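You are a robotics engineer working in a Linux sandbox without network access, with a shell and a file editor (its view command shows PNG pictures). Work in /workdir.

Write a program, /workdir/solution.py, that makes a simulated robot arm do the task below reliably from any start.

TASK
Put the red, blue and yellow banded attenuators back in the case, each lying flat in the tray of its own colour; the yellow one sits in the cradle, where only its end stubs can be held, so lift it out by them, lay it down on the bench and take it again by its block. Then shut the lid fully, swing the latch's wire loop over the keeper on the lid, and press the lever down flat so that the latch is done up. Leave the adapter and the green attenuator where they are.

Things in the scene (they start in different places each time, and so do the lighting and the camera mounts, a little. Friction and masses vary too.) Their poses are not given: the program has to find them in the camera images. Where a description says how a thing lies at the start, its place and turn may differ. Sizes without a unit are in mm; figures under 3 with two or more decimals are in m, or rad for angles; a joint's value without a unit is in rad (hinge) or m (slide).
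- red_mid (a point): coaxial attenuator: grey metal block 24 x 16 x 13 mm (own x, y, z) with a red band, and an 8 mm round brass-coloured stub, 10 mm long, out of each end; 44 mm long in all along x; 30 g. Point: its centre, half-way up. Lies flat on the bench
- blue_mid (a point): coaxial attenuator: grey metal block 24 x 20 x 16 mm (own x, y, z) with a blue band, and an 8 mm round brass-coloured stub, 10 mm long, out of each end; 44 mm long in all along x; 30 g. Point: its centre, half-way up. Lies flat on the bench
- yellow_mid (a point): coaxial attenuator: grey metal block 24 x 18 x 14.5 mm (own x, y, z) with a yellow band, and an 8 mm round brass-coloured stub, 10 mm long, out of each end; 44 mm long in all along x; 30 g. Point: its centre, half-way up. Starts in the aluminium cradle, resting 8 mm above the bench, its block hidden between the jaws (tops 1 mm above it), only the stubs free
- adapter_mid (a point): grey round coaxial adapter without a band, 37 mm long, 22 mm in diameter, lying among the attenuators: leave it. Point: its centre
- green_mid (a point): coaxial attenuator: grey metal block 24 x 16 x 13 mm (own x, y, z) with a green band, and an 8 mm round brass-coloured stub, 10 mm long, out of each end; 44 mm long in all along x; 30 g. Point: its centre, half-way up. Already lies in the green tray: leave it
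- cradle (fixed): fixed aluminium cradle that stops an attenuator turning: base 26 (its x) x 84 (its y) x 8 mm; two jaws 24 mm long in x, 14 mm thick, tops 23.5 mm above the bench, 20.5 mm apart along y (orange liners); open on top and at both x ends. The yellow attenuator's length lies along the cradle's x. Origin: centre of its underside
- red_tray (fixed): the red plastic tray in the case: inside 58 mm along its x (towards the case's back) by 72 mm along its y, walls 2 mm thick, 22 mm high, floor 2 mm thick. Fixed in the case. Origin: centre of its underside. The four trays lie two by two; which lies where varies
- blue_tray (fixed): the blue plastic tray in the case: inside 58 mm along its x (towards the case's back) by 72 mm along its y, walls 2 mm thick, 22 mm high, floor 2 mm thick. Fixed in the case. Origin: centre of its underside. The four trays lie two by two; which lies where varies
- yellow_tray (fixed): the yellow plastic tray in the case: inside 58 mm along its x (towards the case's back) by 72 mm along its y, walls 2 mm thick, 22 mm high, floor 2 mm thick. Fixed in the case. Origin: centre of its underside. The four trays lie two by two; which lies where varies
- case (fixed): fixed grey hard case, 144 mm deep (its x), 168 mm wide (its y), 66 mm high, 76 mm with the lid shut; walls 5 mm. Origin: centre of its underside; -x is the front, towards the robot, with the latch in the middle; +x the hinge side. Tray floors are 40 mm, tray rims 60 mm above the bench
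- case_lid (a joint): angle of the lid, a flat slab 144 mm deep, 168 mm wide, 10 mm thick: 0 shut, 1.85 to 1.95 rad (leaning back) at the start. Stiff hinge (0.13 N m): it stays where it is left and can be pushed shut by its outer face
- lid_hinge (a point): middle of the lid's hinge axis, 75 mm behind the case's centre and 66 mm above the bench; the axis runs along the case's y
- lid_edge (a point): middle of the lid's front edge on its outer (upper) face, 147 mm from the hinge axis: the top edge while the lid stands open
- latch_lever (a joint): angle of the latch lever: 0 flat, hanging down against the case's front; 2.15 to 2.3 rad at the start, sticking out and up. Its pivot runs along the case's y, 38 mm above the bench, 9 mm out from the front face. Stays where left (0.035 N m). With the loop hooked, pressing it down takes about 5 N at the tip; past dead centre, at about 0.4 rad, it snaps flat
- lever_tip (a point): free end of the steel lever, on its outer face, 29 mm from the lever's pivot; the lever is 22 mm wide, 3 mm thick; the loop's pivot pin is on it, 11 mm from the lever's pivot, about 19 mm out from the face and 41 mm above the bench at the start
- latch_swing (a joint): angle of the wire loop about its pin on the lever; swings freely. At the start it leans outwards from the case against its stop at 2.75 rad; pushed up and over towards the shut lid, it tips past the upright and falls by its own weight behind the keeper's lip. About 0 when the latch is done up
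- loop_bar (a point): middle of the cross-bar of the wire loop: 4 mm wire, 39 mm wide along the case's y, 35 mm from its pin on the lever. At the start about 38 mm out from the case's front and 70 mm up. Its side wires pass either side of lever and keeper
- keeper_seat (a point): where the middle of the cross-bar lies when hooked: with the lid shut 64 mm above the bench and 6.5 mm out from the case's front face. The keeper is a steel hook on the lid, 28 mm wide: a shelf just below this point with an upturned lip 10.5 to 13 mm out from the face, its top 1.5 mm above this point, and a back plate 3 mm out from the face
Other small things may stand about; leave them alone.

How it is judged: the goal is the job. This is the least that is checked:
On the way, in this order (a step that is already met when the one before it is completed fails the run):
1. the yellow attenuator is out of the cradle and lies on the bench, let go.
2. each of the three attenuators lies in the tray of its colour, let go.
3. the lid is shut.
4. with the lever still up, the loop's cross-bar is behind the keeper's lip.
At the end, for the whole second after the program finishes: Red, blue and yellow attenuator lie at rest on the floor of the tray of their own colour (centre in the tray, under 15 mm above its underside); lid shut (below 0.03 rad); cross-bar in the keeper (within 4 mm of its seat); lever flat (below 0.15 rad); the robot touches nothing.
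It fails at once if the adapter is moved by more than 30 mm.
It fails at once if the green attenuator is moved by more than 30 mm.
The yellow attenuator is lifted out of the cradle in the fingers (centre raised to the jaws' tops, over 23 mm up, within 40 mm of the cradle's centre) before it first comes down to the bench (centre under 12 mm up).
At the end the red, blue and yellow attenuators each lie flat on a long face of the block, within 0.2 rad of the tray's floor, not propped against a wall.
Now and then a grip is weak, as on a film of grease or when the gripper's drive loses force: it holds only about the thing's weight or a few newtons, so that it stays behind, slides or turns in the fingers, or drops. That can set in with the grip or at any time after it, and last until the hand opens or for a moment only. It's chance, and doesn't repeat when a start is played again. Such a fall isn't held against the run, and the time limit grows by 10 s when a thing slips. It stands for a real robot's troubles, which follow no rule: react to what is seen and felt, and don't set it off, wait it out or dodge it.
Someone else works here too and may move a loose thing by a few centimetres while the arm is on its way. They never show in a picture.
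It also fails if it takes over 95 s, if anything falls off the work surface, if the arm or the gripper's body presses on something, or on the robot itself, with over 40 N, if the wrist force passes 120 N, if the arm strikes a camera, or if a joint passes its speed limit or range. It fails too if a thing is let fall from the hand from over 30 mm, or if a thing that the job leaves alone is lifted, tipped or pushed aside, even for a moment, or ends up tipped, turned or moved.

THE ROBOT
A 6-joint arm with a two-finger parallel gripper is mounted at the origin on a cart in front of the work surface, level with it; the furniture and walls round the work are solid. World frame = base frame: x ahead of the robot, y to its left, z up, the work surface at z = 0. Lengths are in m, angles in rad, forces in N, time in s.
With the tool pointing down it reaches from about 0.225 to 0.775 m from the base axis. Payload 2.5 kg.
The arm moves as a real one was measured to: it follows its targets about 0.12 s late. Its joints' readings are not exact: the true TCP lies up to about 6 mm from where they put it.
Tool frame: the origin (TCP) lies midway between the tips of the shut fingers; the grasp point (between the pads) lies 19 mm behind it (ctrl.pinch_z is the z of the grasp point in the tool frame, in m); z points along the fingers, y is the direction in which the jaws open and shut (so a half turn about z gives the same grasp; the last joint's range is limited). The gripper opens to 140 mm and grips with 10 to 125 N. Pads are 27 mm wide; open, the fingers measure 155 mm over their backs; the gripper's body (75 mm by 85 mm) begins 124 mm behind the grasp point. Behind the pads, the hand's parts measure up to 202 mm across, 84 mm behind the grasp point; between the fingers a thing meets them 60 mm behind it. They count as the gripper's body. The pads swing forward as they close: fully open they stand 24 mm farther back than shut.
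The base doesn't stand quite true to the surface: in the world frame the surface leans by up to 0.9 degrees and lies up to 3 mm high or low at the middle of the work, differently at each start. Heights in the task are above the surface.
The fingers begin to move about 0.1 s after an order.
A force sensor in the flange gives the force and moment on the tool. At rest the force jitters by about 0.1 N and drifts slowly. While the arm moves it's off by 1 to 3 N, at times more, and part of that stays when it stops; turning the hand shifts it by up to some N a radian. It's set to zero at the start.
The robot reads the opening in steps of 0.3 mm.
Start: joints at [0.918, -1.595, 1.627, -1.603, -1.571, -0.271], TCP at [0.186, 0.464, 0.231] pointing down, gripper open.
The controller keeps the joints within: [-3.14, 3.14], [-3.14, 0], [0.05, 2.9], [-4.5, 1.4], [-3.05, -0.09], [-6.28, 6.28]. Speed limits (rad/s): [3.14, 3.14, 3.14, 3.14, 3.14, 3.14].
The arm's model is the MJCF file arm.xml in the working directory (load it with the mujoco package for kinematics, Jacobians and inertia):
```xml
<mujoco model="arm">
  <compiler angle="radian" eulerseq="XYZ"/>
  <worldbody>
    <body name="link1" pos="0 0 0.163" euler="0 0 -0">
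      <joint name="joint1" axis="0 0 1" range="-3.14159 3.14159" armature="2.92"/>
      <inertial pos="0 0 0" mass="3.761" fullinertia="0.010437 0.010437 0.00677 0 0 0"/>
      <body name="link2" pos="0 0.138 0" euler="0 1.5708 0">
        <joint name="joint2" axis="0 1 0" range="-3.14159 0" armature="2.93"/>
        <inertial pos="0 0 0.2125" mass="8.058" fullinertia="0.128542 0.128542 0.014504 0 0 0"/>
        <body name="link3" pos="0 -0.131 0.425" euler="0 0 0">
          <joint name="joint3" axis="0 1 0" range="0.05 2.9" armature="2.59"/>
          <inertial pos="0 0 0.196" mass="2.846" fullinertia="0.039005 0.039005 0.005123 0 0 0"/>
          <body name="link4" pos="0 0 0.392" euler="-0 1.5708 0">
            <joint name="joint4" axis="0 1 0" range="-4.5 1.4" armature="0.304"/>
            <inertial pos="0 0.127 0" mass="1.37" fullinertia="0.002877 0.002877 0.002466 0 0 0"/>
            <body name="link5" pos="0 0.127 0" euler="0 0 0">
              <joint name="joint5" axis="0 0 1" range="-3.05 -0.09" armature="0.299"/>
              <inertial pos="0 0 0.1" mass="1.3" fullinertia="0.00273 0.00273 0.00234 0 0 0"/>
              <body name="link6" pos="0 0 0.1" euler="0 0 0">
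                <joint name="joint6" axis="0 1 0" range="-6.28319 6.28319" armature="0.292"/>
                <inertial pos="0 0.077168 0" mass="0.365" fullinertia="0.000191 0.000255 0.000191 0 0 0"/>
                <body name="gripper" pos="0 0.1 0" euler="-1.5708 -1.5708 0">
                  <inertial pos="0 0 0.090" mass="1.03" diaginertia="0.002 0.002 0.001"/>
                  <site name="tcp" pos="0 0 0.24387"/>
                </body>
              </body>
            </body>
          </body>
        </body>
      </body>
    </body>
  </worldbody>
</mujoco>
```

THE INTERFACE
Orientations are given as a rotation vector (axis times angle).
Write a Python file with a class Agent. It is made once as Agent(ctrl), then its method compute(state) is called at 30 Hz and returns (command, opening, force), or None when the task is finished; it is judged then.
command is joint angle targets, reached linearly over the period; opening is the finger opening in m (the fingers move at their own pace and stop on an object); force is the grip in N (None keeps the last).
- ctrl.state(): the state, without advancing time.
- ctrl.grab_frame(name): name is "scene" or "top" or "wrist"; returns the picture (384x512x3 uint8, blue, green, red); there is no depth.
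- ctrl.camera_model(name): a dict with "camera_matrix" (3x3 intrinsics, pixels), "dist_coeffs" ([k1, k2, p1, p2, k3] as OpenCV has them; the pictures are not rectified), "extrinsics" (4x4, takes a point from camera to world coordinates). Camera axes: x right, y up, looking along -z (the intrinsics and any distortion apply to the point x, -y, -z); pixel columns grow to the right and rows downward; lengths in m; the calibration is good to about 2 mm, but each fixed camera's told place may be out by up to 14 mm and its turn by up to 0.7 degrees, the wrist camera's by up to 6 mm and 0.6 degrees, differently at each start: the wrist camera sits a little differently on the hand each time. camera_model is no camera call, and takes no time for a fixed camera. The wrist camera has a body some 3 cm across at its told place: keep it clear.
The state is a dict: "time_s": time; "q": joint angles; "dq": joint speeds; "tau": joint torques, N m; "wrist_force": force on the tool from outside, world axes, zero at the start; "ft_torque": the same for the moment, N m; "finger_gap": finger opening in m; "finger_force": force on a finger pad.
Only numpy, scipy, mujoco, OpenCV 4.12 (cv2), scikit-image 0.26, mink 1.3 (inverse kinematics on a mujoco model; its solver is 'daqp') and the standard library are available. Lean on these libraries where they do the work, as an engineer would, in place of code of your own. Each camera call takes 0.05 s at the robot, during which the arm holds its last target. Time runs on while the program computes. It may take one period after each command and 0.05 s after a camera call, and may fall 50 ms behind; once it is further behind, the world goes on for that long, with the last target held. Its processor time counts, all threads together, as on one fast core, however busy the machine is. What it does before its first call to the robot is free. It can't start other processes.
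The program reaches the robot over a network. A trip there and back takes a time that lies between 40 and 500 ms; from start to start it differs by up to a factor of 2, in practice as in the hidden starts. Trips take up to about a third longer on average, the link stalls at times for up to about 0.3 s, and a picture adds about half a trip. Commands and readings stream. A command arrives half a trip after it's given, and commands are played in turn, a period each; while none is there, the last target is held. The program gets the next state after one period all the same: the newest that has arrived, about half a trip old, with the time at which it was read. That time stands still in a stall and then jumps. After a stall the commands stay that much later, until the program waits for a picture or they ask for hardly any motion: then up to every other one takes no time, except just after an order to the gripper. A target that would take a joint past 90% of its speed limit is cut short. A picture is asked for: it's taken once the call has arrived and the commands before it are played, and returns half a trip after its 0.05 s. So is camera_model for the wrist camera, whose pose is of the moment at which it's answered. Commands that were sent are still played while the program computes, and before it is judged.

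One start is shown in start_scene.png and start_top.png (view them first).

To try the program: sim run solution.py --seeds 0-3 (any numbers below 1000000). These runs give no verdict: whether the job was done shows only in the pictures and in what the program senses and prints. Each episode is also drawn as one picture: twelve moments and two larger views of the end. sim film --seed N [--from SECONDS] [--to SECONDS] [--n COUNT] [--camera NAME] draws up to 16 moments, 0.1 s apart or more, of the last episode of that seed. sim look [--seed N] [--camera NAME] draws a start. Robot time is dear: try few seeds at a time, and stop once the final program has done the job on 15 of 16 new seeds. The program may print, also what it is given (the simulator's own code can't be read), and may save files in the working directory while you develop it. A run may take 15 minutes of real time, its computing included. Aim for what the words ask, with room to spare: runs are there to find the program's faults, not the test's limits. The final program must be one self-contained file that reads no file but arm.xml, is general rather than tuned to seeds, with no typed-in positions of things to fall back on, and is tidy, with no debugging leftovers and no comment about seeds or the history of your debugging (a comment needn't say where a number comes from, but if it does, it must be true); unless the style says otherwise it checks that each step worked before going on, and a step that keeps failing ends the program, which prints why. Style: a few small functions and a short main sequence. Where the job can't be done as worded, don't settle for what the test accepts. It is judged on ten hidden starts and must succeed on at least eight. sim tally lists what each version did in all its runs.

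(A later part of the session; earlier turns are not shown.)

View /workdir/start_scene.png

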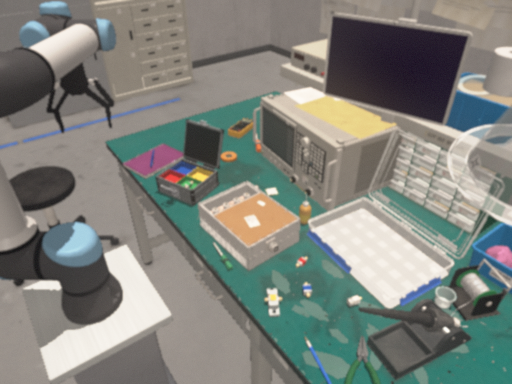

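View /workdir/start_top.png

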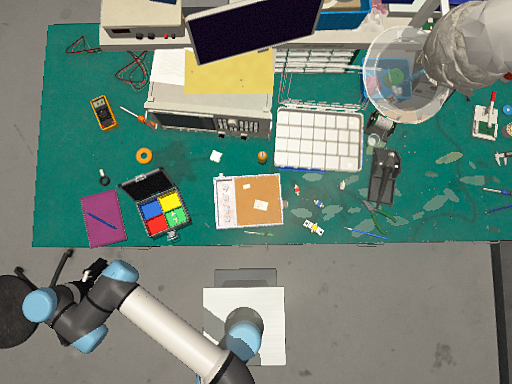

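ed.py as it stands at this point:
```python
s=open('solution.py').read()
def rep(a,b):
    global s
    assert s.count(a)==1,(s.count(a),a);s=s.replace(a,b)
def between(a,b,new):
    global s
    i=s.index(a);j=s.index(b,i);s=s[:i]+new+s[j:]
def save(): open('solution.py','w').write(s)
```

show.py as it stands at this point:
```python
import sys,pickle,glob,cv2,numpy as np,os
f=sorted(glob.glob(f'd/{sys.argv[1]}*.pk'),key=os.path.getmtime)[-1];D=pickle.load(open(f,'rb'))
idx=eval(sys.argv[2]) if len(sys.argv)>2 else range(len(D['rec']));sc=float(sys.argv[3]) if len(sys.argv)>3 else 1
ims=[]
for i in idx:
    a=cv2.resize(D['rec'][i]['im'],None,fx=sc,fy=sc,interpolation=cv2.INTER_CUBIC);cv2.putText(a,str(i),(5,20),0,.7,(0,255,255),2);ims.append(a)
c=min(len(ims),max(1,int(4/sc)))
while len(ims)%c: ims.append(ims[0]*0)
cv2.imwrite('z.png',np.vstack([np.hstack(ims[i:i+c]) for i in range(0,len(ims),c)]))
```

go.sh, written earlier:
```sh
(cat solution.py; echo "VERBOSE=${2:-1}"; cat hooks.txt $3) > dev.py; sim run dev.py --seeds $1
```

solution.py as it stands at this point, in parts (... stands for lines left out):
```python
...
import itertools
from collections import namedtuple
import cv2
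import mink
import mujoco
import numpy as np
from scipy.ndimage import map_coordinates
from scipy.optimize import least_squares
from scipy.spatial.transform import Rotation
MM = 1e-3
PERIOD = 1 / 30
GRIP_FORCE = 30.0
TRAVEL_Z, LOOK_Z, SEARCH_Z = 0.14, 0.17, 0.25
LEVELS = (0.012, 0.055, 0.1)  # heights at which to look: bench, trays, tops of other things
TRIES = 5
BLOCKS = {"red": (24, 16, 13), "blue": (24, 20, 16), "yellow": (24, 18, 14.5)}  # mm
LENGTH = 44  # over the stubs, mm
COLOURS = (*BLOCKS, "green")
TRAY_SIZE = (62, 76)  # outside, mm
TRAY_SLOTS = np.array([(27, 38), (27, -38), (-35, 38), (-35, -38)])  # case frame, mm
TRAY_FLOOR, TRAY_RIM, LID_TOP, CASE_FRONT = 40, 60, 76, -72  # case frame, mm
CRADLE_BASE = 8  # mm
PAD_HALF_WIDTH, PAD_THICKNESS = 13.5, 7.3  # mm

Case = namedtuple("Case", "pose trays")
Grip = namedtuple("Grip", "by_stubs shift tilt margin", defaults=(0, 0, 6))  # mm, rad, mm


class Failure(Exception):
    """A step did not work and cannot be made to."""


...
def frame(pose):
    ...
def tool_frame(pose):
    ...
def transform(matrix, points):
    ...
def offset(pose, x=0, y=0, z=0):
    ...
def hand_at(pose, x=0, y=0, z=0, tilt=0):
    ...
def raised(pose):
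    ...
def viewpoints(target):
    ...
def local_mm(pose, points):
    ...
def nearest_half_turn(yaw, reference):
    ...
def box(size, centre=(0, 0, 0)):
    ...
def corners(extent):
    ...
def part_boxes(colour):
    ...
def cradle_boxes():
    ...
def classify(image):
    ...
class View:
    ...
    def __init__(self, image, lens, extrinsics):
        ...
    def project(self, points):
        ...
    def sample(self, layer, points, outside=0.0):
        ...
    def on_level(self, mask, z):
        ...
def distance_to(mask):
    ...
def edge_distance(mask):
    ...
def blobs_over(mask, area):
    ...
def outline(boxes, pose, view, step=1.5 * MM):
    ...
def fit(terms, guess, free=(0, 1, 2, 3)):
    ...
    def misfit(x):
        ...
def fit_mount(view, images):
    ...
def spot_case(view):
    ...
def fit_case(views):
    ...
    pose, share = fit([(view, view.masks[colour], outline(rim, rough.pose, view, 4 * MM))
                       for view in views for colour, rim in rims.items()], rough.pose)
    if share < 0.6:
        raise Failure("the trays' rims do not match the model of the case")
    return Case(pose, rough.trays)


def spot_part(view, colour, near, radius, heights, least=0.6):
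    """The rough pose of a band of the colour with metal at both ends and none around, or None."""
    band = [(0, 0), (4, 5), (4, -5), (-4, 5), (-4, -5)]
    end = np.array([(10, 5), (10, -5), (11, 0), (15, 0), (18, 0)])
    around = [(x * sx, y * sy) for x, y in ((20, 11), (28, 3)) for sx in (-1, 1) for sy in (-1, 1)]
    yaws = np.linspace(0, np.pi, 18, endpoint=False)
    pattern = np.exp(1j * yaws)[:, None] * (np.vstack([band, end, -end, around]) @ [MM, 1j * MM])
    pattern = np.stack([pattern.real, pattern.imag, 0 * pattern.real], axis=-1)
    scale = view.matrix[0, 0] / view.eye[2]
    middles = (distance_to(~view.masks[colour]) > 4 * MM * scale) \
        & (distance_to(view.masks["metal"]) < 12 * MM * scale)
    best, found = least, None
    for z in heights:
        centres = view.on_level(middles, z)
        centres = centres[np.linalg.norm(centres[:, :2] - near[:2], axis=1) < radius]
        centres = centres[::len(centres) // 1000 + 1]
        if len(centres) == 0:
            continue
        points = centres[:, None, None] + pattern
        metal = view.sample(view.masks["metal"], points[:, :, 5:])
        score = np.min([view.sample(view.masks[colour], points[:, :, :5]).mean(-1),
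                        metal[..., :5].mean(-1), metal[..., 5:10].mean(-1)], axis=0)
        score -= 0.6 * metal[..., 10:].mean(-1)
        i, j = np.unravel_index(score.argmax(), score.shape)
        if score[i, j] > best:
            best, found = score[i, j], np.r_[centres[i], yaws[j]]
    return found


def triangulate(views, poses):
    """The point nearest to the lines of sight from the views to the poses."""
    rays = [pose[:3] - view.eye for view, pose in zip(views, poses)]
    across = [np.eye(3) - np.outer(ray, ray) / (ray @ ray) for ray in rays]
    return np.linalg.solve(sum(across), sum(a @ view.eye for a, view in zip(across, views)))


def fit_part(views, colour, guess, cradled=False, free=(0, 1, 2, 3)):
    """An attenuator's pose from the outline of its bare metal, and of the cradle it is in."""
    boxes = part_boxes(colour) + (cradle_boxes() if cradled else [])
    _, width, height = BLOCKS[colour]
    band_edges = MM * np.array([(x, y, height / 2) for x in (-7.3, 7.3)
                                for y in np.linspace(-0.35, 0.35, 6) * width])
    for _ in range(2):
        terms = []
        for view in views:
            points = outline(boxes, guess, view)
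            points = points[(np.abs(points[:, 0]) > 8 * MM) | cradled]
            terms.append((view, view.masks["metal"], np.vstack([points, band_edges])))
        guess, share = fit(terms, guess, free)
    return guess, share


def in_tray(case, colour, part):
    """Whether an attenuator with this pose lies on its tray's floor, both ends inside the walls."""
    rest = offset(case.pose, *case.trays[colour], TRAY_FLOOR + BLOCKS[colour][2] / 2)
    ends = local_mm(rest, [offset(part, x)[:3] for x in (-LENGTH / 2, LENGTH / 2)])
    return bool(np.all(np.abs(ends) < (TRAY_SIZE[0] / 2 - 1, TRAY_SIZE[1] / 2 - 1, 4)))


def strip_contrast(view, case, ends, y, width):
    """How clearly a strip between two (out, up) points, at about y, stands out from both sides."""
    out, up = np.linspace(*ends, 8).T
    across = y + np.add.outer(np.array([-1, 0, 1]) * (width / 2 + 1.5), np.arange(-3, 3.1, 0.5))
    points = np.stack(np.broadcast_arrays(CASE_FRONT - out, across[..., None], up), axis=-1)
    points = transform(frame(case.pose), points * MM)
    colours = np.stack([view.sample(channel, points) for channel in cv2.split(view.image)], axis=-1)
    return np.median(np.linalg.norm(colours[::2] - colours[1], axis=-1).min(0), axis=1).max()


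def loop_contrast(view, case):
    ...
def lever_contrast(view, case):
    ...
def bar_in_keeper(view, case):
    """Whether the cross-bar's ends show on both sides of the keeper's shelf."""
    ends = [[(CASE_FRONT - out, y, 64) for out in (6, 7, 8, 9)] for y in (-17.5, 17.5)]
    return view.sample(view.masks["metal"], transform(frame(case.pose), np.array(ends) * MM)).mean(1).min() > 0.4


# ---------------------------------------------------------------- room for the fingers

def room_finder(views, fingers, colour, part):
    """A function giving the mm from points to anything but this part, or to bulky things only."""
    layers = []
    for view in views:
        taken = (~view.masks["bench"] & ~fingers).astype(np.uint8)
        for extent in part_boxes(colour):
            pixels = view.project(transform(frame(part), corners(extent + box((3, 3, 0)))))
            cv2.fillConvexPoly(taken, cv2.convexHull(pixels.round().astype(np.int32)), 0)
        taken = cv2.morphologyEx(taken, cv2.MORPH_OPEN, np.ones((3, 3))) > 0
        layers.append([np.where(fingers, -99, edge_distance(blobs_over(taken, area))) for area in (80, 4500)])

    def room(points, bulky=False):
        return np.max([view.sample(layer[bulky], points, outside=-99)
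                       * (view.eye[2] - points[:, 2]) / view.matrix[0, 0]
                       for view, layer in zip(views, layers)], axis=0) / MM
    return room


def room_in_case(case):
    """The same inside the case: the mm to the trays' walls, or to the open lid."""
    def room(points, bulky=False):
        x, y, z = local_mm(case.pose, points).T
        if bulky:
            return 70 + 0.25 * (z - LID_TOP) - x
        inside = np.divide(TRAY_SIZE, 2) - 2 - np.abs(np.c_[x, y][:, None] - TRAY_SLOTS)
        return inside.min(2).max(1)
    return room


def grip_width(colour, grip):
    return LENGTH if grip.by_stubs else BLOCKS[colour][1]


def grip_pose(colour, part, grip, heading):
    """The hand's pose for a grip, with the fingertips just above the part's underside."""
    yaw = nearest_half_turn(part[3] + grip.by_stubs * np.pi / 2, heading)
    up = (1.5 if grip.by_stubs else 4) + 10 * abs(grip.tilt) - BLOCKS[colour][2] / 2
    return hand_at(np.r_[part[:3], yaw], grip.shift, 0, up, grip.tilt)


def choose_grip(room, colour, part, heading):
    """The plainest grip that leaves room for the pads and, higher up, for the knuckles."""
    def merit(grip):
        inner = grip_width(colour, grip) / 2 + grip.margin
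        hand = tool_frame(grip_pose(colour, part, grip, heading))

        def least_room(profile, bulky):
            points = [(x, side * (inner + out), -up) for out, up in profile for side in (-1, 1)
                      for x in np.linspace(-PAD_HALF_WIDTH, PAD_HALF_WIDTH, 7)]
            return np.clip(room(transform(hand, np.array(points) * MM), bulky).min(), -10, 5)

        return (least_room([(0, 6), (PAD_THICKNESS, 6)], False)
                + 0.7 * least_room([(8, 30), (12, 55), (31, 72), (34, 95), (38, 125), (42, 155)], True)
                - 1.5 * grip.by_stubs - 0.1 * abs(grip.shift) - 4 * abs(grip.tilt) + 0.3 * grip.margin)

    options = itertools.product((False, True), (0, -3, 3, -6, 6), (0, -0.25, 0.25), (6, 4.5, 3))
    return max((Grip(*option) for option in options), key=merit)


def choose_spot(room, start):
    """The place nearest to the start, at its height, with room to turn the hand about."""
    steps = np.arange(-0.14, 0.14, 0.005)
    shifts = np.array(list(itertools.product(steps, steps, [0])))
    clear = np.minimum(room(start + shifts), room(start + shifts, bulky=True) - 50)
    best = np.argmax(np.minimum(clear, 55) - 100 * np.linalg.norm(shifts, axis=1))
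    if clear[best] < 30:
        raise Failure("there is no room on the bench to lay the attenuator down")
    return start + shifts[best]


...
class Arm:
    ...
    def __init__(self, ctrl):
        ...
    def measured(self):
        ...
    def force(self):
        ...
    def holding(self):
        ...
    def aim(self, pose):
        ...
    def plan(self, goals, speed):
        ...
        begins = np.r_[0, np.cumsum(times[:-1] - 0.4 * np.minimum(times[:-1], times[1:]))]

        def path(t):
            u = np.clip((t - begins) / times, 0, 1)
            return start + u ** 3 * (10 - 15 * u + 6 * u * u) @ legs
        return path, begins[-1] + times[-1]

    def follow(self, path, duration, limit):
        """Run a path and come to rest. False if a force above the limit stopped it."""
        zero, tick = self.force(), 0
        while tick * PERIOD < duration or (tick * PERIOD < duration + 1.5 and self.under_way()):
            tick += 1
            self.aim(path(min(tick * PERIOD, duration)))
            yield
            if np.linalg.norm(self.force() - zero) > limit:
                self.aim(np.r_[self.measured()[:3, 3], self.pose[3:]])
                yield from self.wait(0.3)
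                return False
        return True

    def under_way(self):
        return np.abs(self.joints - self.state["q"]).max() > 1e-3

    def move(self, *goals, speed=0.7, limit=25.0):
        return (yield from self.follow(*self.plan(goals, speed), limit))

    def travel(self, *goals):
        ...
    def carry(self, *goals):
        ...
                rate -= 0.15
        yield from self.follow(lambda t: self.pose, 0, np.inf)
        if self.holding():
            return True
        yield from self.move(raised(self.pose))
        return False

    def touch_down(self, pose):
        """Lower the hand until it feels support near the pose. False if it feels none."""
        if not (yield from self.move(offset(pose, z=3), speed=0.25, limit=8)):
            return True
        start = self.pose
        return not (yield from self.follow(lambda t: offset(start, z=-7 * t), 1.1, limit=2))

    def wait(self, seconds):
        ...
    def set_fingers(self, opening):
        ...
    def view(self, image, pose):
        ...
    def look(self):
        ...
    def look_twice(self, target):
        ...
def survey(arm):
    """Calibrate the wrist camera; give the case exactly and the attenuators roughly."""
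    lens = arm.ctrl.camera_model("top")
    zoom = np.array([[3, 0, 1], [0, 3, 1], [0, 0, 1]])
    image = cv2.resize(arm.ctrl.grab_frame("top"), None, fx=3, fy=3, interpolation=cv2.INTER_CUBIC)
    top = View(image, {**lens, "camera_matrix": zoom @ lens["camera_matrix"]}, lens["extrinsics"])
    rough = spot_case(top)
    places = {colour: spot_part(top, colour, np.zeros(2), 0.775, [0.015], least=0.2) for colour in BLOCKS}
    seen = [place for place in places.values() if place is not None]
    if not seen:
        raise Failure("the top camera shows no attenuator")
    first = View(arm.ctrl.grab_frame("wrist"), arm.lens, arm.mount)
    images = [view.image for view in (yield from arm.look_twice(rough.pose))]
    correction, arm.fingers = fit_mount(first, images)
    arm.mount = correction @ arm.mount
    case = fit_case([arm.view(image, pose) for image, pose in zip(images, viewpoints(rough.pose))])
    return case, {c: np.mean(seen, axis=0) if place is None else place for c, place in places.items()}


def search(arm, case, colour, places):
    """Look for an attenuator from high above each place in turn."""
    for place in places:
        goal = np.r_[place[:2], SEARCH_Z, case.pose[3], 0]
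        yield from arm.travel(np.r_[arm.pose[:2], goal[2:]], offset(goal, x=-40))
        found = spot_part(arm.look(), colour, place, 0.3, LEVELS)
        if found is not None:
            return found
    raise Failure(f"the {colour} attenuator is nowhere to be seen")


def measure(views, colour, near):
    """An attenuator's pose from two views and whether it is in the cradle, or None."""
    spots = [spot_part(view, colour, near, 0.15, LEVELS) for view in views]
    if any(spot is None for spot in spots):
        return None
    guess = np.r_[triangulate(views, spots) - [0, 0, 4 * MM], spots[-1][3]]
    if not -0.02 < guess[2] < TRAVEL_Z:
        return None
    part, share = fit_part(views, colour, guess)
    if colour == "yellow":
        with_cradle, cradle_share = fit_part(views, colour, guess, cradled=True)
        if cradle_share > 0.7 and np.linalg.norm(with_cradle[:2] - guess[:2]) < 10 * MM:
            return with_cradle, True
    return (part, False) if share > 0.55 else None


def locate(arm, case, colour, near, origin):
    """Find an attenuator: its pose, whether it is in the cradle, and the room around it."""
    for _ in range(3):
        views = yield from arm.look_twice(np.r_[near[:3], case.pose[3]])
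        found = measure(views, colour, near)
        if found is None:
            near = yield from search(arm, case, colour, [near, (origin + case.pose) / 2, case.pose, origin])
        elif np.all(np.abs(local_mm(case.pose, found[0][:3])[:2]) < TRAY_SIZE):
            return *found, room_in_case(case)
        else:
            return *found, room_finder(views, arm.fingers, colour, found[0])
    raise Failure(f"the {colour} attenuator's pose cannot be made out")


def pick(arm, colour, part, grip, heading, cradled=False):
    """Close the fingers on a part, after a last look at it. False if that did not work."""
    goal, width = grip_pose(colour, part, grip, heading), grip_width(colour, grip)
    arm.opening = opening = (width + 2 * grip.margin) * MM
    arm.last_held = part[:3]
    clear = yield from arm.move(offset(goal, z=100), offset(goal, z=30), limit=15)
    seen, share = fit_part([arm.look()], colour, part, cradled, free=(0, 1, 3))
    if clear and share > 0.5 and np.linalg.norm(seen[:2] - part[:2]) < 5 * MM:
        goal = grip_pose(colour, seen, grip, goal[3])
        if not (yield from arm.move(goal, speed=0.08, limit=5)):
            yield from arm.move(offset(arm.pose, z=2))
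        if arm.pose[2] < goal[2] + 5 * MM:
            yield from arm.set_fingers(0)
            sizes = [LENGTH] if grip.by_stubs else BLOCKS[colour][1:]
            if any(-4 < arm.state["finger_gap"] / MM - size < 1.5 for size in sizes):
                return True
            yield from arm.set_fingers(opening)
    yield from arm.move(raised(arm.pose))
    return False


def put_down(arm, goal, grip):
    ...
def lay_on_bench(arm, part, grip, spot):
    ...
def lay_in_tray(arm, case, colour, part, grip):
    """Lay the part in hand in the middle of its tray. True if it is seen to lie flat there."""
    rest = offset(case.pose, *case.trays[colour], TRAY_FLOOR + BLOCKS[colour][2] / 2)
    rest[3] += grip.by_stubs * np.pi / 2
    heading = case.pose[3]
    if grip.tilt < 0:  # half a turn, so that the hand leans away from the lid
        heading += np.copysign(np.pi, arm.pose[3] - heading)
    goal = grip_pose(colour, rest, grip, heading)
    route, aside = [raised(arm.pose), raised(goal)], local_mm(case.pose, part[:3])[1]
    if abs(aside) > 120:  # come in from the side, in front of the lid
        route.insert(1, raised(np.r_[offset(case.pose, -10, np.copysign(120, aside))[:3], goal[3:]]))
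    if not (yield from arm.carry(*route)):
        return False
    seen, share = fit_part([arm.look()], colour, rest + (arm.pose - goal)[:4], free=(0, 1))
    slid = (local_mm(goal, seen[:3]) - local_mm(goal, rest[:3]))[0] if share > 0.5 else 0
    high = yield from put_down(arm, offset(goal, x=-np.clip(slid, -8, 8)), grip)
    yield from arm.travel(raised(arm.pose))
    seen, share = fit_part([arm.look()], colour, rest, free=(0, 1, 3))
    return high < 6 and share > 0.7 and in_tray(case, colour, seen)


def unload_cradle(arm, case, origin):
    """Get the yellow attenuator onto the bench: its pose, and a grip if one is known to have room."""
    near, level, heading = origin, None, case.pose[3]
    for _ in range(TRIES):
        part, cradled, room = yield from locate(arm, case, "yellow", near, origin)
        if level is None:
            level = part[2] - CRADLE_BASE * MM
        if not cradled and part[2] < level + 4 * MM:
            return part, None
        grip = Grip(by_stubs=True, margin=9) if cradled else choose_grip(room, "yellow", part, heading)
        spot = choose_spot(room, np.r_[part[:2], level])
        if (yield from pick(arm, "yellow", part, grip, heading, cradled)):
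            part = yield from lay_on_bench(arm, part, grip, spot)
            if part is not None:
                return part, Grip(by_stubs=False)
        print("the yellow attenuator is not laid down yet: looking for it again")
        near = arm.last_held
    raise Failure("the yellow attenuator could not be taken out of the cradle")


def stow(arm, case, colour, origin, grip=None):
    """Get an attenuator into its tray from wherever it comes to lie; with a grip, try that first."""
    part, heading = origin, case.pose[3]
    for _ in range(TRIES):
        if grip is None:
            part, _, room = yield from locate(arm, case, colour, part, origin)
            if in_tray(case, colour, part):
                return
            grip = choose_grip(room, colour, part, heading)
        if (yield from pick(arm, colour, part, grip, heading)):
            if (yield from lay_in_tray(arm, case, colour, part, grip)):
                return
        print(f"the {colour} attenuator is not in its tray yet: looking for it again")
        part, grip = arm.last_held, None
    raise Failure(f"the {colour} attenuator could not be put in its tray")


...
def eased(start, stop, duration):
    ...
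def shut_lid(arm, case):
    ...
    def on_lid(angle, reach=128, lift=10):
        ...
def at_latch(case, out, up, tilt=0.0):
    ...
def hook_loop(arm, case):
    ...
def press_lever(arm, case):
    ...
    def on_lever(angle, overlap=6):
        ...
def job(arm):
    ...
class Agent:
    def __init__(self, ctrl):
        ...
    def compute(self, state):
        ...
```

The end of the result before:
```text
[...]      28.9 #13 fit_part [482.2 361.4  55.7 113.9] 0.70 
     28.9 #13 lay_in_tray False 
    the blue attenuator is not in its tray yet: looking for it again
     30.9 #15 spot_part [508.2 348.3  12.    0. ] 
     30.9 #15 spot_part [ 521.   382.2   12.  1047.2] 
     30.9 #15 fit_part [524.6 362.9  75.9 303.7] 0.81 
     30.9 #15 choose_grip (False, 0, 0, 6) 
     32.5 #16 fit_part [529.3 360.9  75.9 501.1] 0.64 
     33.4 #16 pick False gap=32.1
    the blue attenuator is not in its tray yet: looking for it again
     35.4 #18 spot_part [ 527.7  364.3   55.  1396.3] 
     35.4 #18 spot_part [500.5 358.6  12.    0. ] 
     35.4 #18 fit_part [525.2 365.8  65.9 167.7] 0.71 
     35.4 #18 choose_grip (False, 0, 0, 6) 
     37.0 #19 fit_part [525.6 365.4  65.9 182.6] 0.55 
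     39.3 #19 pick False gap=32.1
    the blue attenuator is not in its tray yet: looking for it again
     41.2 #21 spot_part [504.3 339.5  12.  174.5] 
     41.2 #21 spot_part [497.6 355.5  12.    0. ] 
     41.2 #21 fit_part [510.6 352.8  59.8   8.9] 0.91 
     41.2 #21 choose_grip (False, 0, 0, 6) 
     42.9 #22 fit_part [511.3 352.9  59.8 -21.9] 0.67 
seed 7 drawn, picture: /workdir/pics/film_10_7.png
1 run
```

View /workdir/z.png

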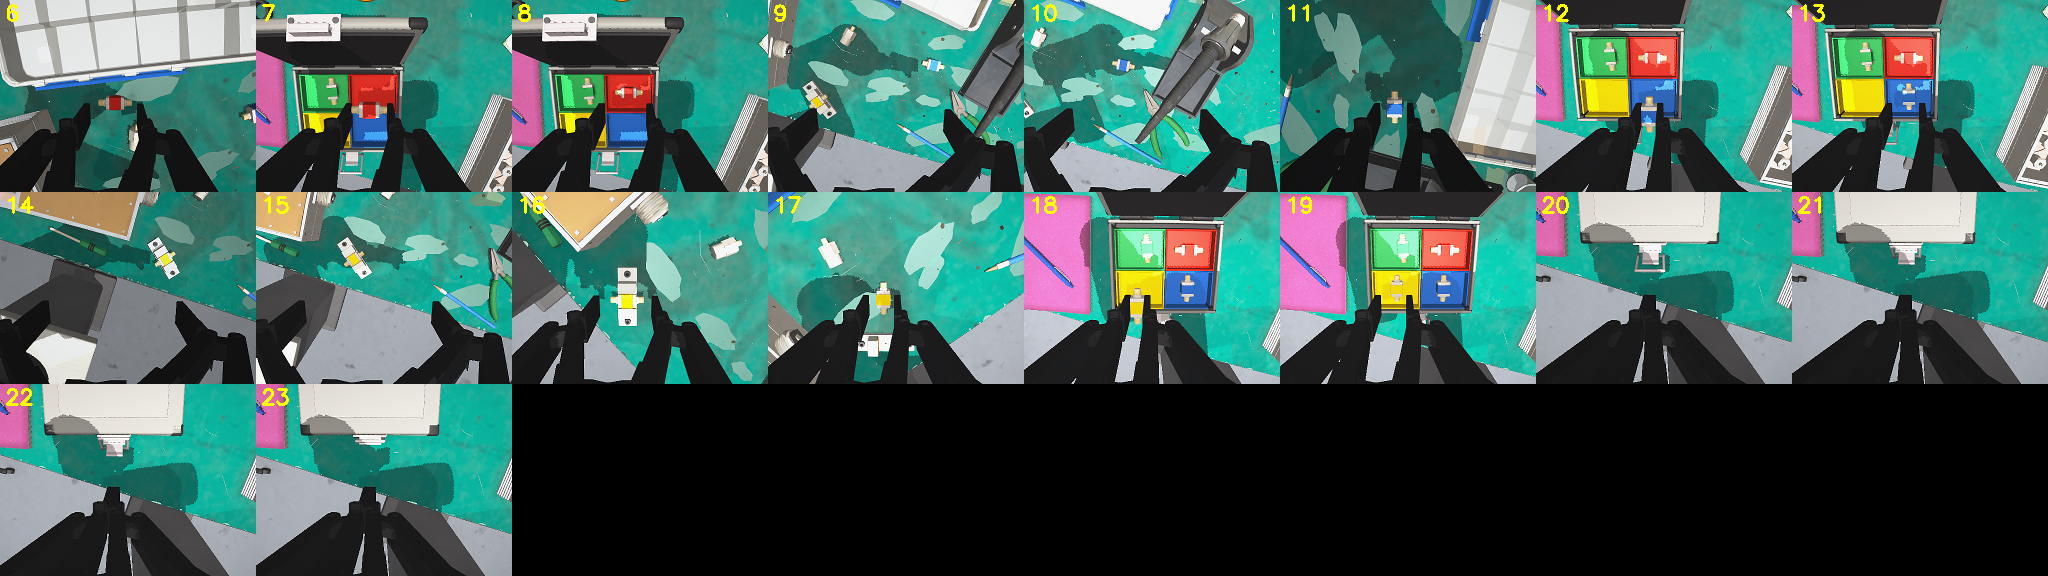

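```bash
cd /workdir; f=$(sim film --seed 7 --from 26 --to 43.8 --n 16 --camera wrist | sed 's/picture: //'); cp $f z.png
```

View /workdir/z.png

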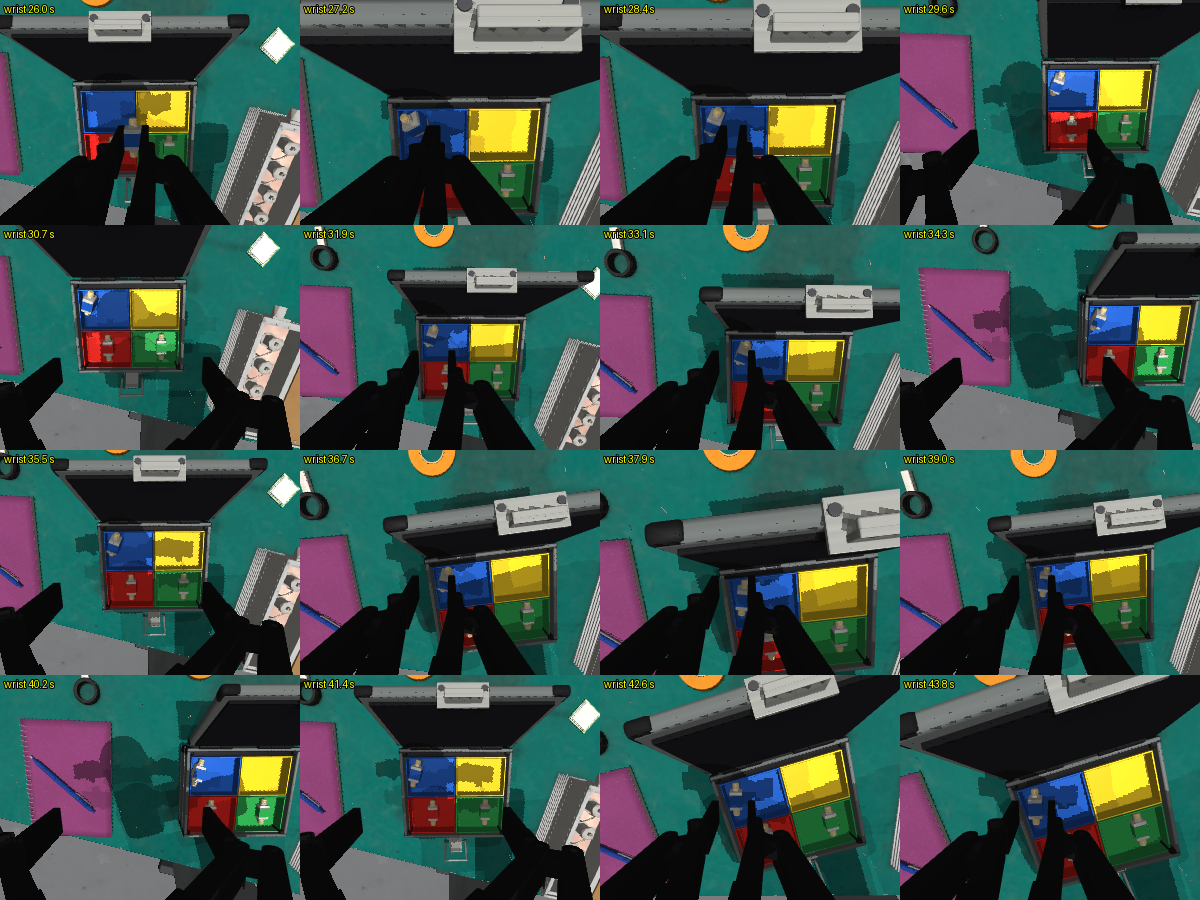

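```bash
cd /workdir; python - <<'E'
from ed import *
between('def spot_part','def fit_part','''def likeness(view, colour, points):
    """How well each placing of PATTERN shows a band with metal at both ends and none around."""
    band = view.sample(view.masks[colour], points[:, :5])
    metal = view.sample(view.masks["metal"], points[:, 5:])
    return np.min([band.mean(1), metal[:, :5].mean(1), metal[:, 5:10].mean(1)], 0) - 0.5 * metal[:, 10:].mean(1)


def spot_part(views, colour, near, radius, heights=LEVELS, least=0.55):
    """The rough pose of the top of an attenuator that all the views agree on, or None."""
    yaws = np.linspace(0, np.pi, 18, endpoint=False)
    patterns = np.array([transform(frame([0, 0, 0, yaw]), PATTERN * MM) for yaw in yaws])
    main, *others = views
    scale = main.matrix[0, 0] / main.eye[2]
    middles = (distance_to(~main.masks[colour]) > 4 * MM * scale) \\
        & (distance_to(main.masks["metal"]) < 11 * MM * scale)
    best, found = least, None
    for z in heights:
        centres = main.on_level(middles, z)
        centres = centres[np.linalg.norm(centres[:, :2] - near[:2], axis=1) < radius]
        centres = centres[::len(centres) // 600 + 1]
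        if len(centres) == 0:
            continue
        placings = (centres[:, None, None] + patterns).reshape(-1, len(PATTERN), 3)
        scores = likeness(main, colour, placings)
        likely = np.argsort(scores)[-300:]
        scores = np.mean([scores[likely], *(likeness(v, colour, placings[likely]) for v in others)], axis=0)
        if scores.max() > best:
            centre, yaw = divmod(likely[scores.argmax()], len(yaws))
            best, found = scores.max(), np.r_[centres[centre], yaws[yaw]]
    return found


''')
between('LEVELS =','TRIES','LEVELS = np.arange(0.006, 0.125, 0.009)  # heights at which a part is looked for\n')
rep('''
Case = named''','''# Probe points about the middle of an attenuator's top, mm: its band, its two ends, clear of it.
PATTERN = np.array([(0, 0, 0), *itertools.product((-5, 5), (-5, 5), [0]),
                    *[(end * x, y, z) for end in (-1, 1)
                      for x, y, z in ((10, 5.5, 0), (10, -5.5, 0), (9.5, 0, 0), (15, 0, -4), (19, 0, -4))],
                    *itertools.product((-19, 19), (-10, 10), [-6]), *itertools.product((-27, 27), (-3, 3), [-6])])

Case = named''')
rep('spot_part(top, colour','spot_part([top], colour')
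rep('spot_part(arm.look(), colour, place, 0.3, LEVELS)','spot_part([arm.look()], colour, place, 0.3, LEVELS[::3], least=0.65)')
between('    spots = [spot_part','    part, share = fit_part(views','''    top = spot_part(views[::-1], colour, near, 0.15)
    if top is None:
        return None
    guess = offset(top, z=-BLOCKS[colour][2] / 2)
''')
rep('''Grip = namedtuple("Grip", "by_stubs shift tilt margin", defaults=(0, 0, 6))  # mm, rad, mm''',
'''# Shift along the pads, opening margin per side and room left round the pads in mm; tilt in rad.
Grip = namedtuple("Grip", "by_stubs shift tilt margin room", defaults=(0, 0, 6, 5))''')
rep('def room_finder(views, fingers, colour, part):','def room_finder(views, fingers, colour, part, floors=("bench",)):')
rep('(~view.masks["bench"] & ~fingers)','(~np.any([fingers, *(view.masks[floor] for floor in floors)], axis=0))')
between('def room_in_case','def grip_width','''def room_in_case(case, room_seen):
    """The same inside the case, where the trays' walls count too and the bulky thing is the lid."""
    def room(points, bulky=False):
        x, y, z = local_mm(case.pose, points).T
        if bulky:
            return 70 + 0.25 * (z - LID_TOP) - x
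        inside = np.divide(TRAY_SIZE, 2) - 2 - np.abs(np.c_[x, y][:, None] - TRAY_SLOTS)
        return np.maximum(np.minimum(inside.min(2).max(1), room_seen(points)), z - TRAY_RIM - 6)
    return room


''')
between('def choose_grip','def choose_spot','''def choose_grip(room, colour, part, heading):
    """The plainest grip that leaves room for the pads and, higher up, for the knuckles."""
    def least_room(grip, profile, bulky):
        inner = grip_width(colour, grip) / 2 + grip.margin
        points = [(x, side * (inner + out), -up) for out, up in profile for side in (-1, 1)
                  for x in np.linspace(-PAD_HALF_WIDTH, PAD_HALF_WIDTH, 7)]
        hand = tool_frame(grip_pose(colour, part, grip, heading))
        return np.clip(room(transform(hand, np.array(points) * MM), bulky).min(), -7, 5)

    def merit(grip):
        return (grip.room + 0.7 * least_room(grip, KNUCKLE_PROFILE, True) + 0.3 * grip.margin
                - 1.5 * grip.by_stubs - 0.1 * abs(grip.shift) - 4 * abs(grip.tilt))

    options = itertools.product((False, True), (0, -3, 3, -6, 6), (0, -0.25, 0.25), (6, 4.5, 3))
    return max((Grip(*option, least_room(Grip(*option), TIP_PROFILE, False)) for option in options), key=merit)


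''')
rep('''13.5, 7.3  # mm
''','''13.5, 7.3  # mm
TIP_PROFILE = [(0, 6), (PAD_THICKNESS, 6)]  # mm out from a pad's face, and up from its tip
KNUCKLE_PROFILE = [(8, 30), (12, 55), (31, 72), (34, 95), (38, 125), (42, 155)]
''')
between('def in_tray','def strip_contrast','''def tray_under(case, part):
    """The colour of the tray that a part is in or over, or None."""
    xy = local_mm(case.pose, part[:3])[:2]
    return next((c for c, slot in case.trays.items() if np.all(2 * np.abs(xy - slot) <= TRAY_SIZE)), None)


def in_tray(case, colour, part):
    """Whether an attenuator with this pose lies on its tray's floor, both ends off the walls."""
    rest = offset(case.pose, *case.trays[colour], TRAY_FLOOR + BLOCKS[colour][2] / 2)
    ends = local_mm(rest, [offset(part, x)[:3] for x in (-LENGTH / 2, LENGTH / 2)])
    return bool(np.all(np.abs(ends) < (TRAY_SIZE[0] / 2 - 3, TRAY_SIZE[1] / 2 - 3, 4)))


''')
between('        elif np.all(np.abs(local_mm','    raise Failure(f"the {colour} attenuator\'s','''        elif tray_under(case, found[0]):
            return *found, room_in_case(case, room_finder(views, arm.fingers, colour, found[0], COLOURS))
        else:
            return *found, room_finder(views, arm.fingers, colour, found[0])
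''')
between('    def follow','    def under_way','''    def follow(self, path, duration, limit, must_hold=False):
        """Run a path and come to rest. False if a force above the limit, or a lost part, stopped it."""
        zero, tick = self.force(), 0
        while tick * PERIOD < duration or (tick * PERIOD < duration + 1.5 and self.under_way()):
            tick += 1
            self.aim(path(min(tick * PERIOD, duration)))
            yield
            if np.linalg.norm(self.force() - zero) > limit or (must_hold and not self.holding()):
                self.aim(np.r_[self.measured()[:3, 3], self.pose[3:]])
                yield from self.wait(0.3)
                return False
        return True

''')
between('    def touch_down','    def wait','''    def touch_down(self, pose, doubt=3):
        """Lower the hand until it feels support, within doubt mm of the pose. False if it feels none."""
        start, must_hold = offset(pose, z=doubt), self.holding()
        if not (yield from self.follow(*self.plan([start], 0.07), 6, must_hold)):
            return True
        return not (yield from self.follow(lambda t: offset(start, z=-7 * t), (2 * doubt + 2) / 7, 2, must_hold))

''')
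rep('arm.move(goal, speed=0.08, limit=5)','arm.move(goal, speed=0.055 if grip.room > 3 else 0.025, limit=5)')
between('    route, aside =','    seen, share = fit_part([arm.look()], colour, rest +','''    route = [raised(arm.pose), raised(goal), offset(goal, z=30)]
    behind, aside, _ = local_mm(case.pose, part[:3])
    if behind > 50 and abs(aside) > 120:  # come in from the side, in front of the lid
        route.insert(1, raised(np.r_[offset(case.pose, -10, np.copysign(150, aside))[:3], goal[3:]]))
    if not (yield from arm.carry(*route)):
        return False
''')
rep('def unload_cradle','''def drag_to_middle(arm, case, colour, part):
    """Press the shut fingertips on a part that fell into a tray and draw it off the walls."""
    tray = offset(case.pose, *case.trays[tray_under(case, part)])
    x, y, z = local_mm(tray, part[:3])
    on_top = hand_at(tray, np.clip(x, -13, 13), np.clip(y, -26, 26), z + BLOCKS[colour][2] / 2 + 2)
    arm.opening = 0
    yield from arm.travel(offset(on_top, z=70), offset(on_top, z=25))
    yield from arm.set_fingers(0)
    if (yield from arm.touch_down(on_top, doubt=8)):
        yield from arm.move(offset(arm.pose, z=-0.4))
        yield from arm.move(np.r_[tray[:2], arm.pose[2:]], speed=0.04, limit=15)
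    yield from arm.move(raised(arm.pose))


def unload_cradle''')
rep('''            grip = choose_grip(room, colour, part, heading)
''','''            grip, tray = choose_grip(room, colour, part, heading), tray_under(case, part)
            if tray == "green" and grip.room < 1:
                raise Failure(f"the {colour} attenuator fell where it cannot be had without moving the green")
            if tray and (grip.room < 1 or (tray == colour and local_mm(case.pose, part[:3])[2] < TRAY_RIM - 3)):
                yield from drag_to_middle(arm, case, colour, part)
                grip = None
                continue
''')
rep('TRIES = 5','TRIES = 6')
save()
h=open('hooks.txt').read()
h=h.replace("_G=dict(","_N=f'd/r{int(time.time()*1000)%10**8}.pk'\ndef _dump(): pickle.dump({k:_G[k] for k in('rec','log','ev')},open(_N,'wb'))\n_G=dict(").replace("@A.mount));return im","@A.mount));VERBOSE and _dump();return im").replace("n=f'd/r{int(time.time()*1000)%10**8}.pk';print(n);pickle.dump({k:_G[k] for k in('rec','log','ev')},open(n,'wb'))","print(_N);_dump()").replace(' carry ',' drag_to_middle ')
open('hooks.txt','w').write(h)
E
cat > a5.py <<'E'
import pickle,glob,re,time
from solution import *
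np.set_printoptions(precision=1,suppress=True,linewidth=150)
arr=lambda e:np.array(re.search(r'\[(.*?)\]',e).group(1).split(),float)/1000
for f in sorted(glob.glob('d/r*.pk'))[3:]:
    D=pickle.load(open(f,'rb'));R=D['rec'];E=D['ev'];k=0
    lens=R[0]['lens'];top=View(cv2.resize(R[0]['im'],None,fx=3,fy=3,interpolation=cv2.INTER_CUBIC),{**lens,'camera_matrix':np.array([[3,0,1],[0,3,1],[0,0,1]])@lens['camera_matrix']},lens['extrinsics'])
    print(f,[(spot_part([top],c,np.zeros(2),.775,[.015],.2)-arr(e))[:2]*1000 for c,e in zip(BLOCKS,E)])
    for j,e in enumerate(E):
        k+='stow' in e
        if 'choose_' in e:
            i=int(re.search(r'#(\d+)',e).group(1));V=[View(r['im'],r['lens'],r['E']) for r in R[i-1:i+1]];p=arr(E[j-1]);t=time.process_time();c=list(BLOCKS)[k]
            m=measure(V,c,p);print('  ',c,(m[0]-p)*1000,m[1],round(time.process_time()-t,2),(spot_part(V[::-1],c,p,.15,least=.8)-p)*1000)
E
python a5.py
```

```text
d/r18244725.pk [array([-0. , -1.3]), array([2.7, 1.2]), array([-0. , -1.3])]
   red [-0.  0. -0. -0.] False 0.21 [-1.6 -0.4 -0.2 44.9]
   blue [-0.  -0.  -0.  -1.6] False 0.4 [ -0.5  -0.7   6.6 -34.1]
   yellow [-0.  0. -0. -0.] True 0.26 [-1.  -1.3  3.2 83.4]
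d/r18435640.pk [array([-0. , -2.6]), array([ 1.3, -0. ]), array([-0. ,  1.3])]
   red [0. 0. 0. 0.] False 0.21 [ 0.  -0.8  5.  -3.1]
   blue [ 0.   0.  -0.   0.3] False 0.67 [ -0.8  -0.2   4.2 -56.4]
   yellow [ 0. -0.  0.  0.] True 0.33 [ -0.4  -0.1  -3.6 -13.9]
d/r18925353.pk [array([ 0., -0.]), array([-1.3,  0.1]), array([-1.3, -1.2])]
   red [-0. -0.  0. -0.] False 0.22 [-1.1 -0.5 -6.3 38. ]
   red [-0. -0.  0.  0.] False 0.43 [-1.7  1.3  3.9 58. ]
   blue [-0. -0.  0.  0.] False 0.27 [ -1.2  -2.2  -1.3 -15.1]
   yellow [ 0. -0. -0.  0.] True 0.34 [ -1.1  -0.3  -5.6 -88.3]
   yellow [-0.  0. -0.  0.] True 0.28 [-3.  -1.4 -5.6 87.2]
d/r19067001.pk [array([-1.4, -1.3]), array([ 2.7, -0.1]), array([-0.1, -2.6])]
   red [ 0.  0. -0.  0.] False 0.23 [ 0.3 -0.9  0.6 28.8]
   blue [ 0. -0. -0.  0.] False 0.6 [ 0.4 -0.1 -0.2 54.1]
   yellow [ 0. -0. -0.  0.] True 0.29 [ -1.9  -2.2   1.1 -34. ]
```

```bash
cd /workdir; sed -i 's/drops=.*;n=0/drops=[lambda p,g:g>17 and p[1]>.235,lambda p,g:g>17 and p[1]>.325];n=0/; s/if r and s.drops and/if r and s.n==0 and s.drops and/' inj2.txt; sh go.sh 7 1 inj2.txt;  python show.py r 'range(11,min(31,len(D["rec"])))' .8
```

View /workdir/z.png

```text
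seed 7: ran (91.33 s, 1.84 s of it while the program computed)
  peaks (forces smoothed over 0.04 s; joint_speed as a share of its limit): {'wrist_N': 17.8, 'joint_speed': 0.71}
  printed:
      0.0 #0 spot_part [ 551.9 -245.8   15.  1919.9] 
      0.0 #0 spot_part [ 530.8 -363.9   15.  1221.7] 
      0.0 #0 spot_part [ 462.7 -319.3   15.     0. ] 
      3.3 #3 fit_mount [0.5 1.7 3.5] [0 0 0] 
      3.3 #3 fit_case [498.2 283.    7.7 292.5] 
      6.0 #5 spot_part [ 546.1 -248.    15.  2094.4] 
      6.0 #5 fit_part [ 546.3 -249.1    8.3 2014.9] 1.00 
      6.0 #5 choose_grip (False, 0, 0, 6, np.float64(5.0)) 
      8.2 #6 fit_part [ 547.4 -249.2    8.3 2002.6] 0.97 
     10.2 #6 pick True gap=14.0
     13.6 #7 fit_part [453.8 309.8  84.2 292.5] 0.71 
     15.5 #7 touch_down True dz=0.4
     16.0 #7 put_down 0.37 
     16.9 #8 fit_part [452.5 308.9  54.2 282.4] 0.99 
     16.9 #8 lay_in_tray True 
     16.9 #8 stow None 
     20.0 #10 spot_part [ 526.3 -366.7   15.  1221.7] 
     20.0 #10 fit_part [ 525.4 -366.6    7.6 1130.8] 1.00 
     20.0 #10 choose_grip (False, 0, 0, 6, np.float64(5.0)) 
     21.8 #11 fit_part [ 526.4 -367.1    7.6 1123.3] 0.98 
     23.9 #11 pick True gap=18.3
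    DROP 26.0083 [514.8 238.1 140.  399.1   0. ]
     27.6 #11 lay_in_tray False 
    the blue attenuator is not in its tray yet: looking for it again
     29.6 #13 spot_part [ 529.1  269.8   60.  2618. ] 
     29.6 #13 fit_part [ 529.2  270.4   56.4 2647.6] 1.00 
     29.6 #13 choose_grip (False, 3, 0, 4.5, np.float64(-0.5968127704785715)) 
     33.8 #13 touch_down True dz=-1.4
     35.7 #13 drag_to_middle None 
     37.7 #15 spot_part [ 534.4  253.    60.  2618. ] 
     37.7 #15 fit_part [ 534.9  254.3   55.6 2647.5] 1.00 
     37.7 #15 choose_grip (False, 0, 0, 3, np.float64(4.9291105774289505)) 
     39.6 #16 fit_part [ 535.6  254.7   55.6 2635.6] 0.99 
     41.5 #16 pick True gap=18.3
    DROP 42.5 [513.5 325.9 136.7 278.6   0. ]
     44.2 #16 lay_in_tray False 
    the blue attenuator is not in its tray yet: looking for it again
     46.2 #18 spot_part [501.6 345.3  60.    0. ] 
     46.2 #18 fit_part [502.3 347.3  56.3 -44.3] 1.00 
     46.2 #18 stow None 
     49.6 #20 spot_part [ 452.4 -319.6   15.     0. ] 
     49.6 #20 fit_part [ 453.8 -319.7   17.6    1.9] 0.98 
     49.6 #20 fit_part [ 453.4 -319.8   14.9    9.1] 1.00 
     49.6 #20 choose_spot [ 518.4 -324.8    6.9] 
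     51.7 #21 fit_part [ 454.7 -320.2   14.9    8. ] 1.00 
     53.9 #21 pick True gap=41.6
     57.0 #21 touch_down True dz=1.0
     57.5 #21 put_down 0.98 
     60.2 #22 fit_part [ 519.3 -325.1    7.9   -5.9] 0.99 
     62.3 #22 pick True gap=16.2
     65.3 #23 fit_part [535.4 254.2  84.9 292.5] 0.80 
     67.3 #23 touch_down True dz=0.2
     67.8 #23 put_down 0.20 
     68.7 #24 fit_part [534.  254.1  54.9 290.1] 0.99 
     68.7 #24 lay_in_tray True 
     68.7 #24 stow None 
     74.7 #24 touch_down True dz=0.4
     74.7 #24 shut_lid [498.2 283.    8.  292.5] 
     75.8 #25 loop_contrast 114.24187 
     79.6 #26 loop_contrast 8.342535 
     79.6 #26 hook_loop None 
     79.6 #27 lever_contrast 66.80647 
     84.7 #28 lever_contrast 67.30081 
     89.8 #29 lever_contrast 66.61307 
    stopped: the lever does not go flat
    d/r19936451.pk
seed 7 drawn, picture: /workdir/pics/film_11_7.png
1 run
```

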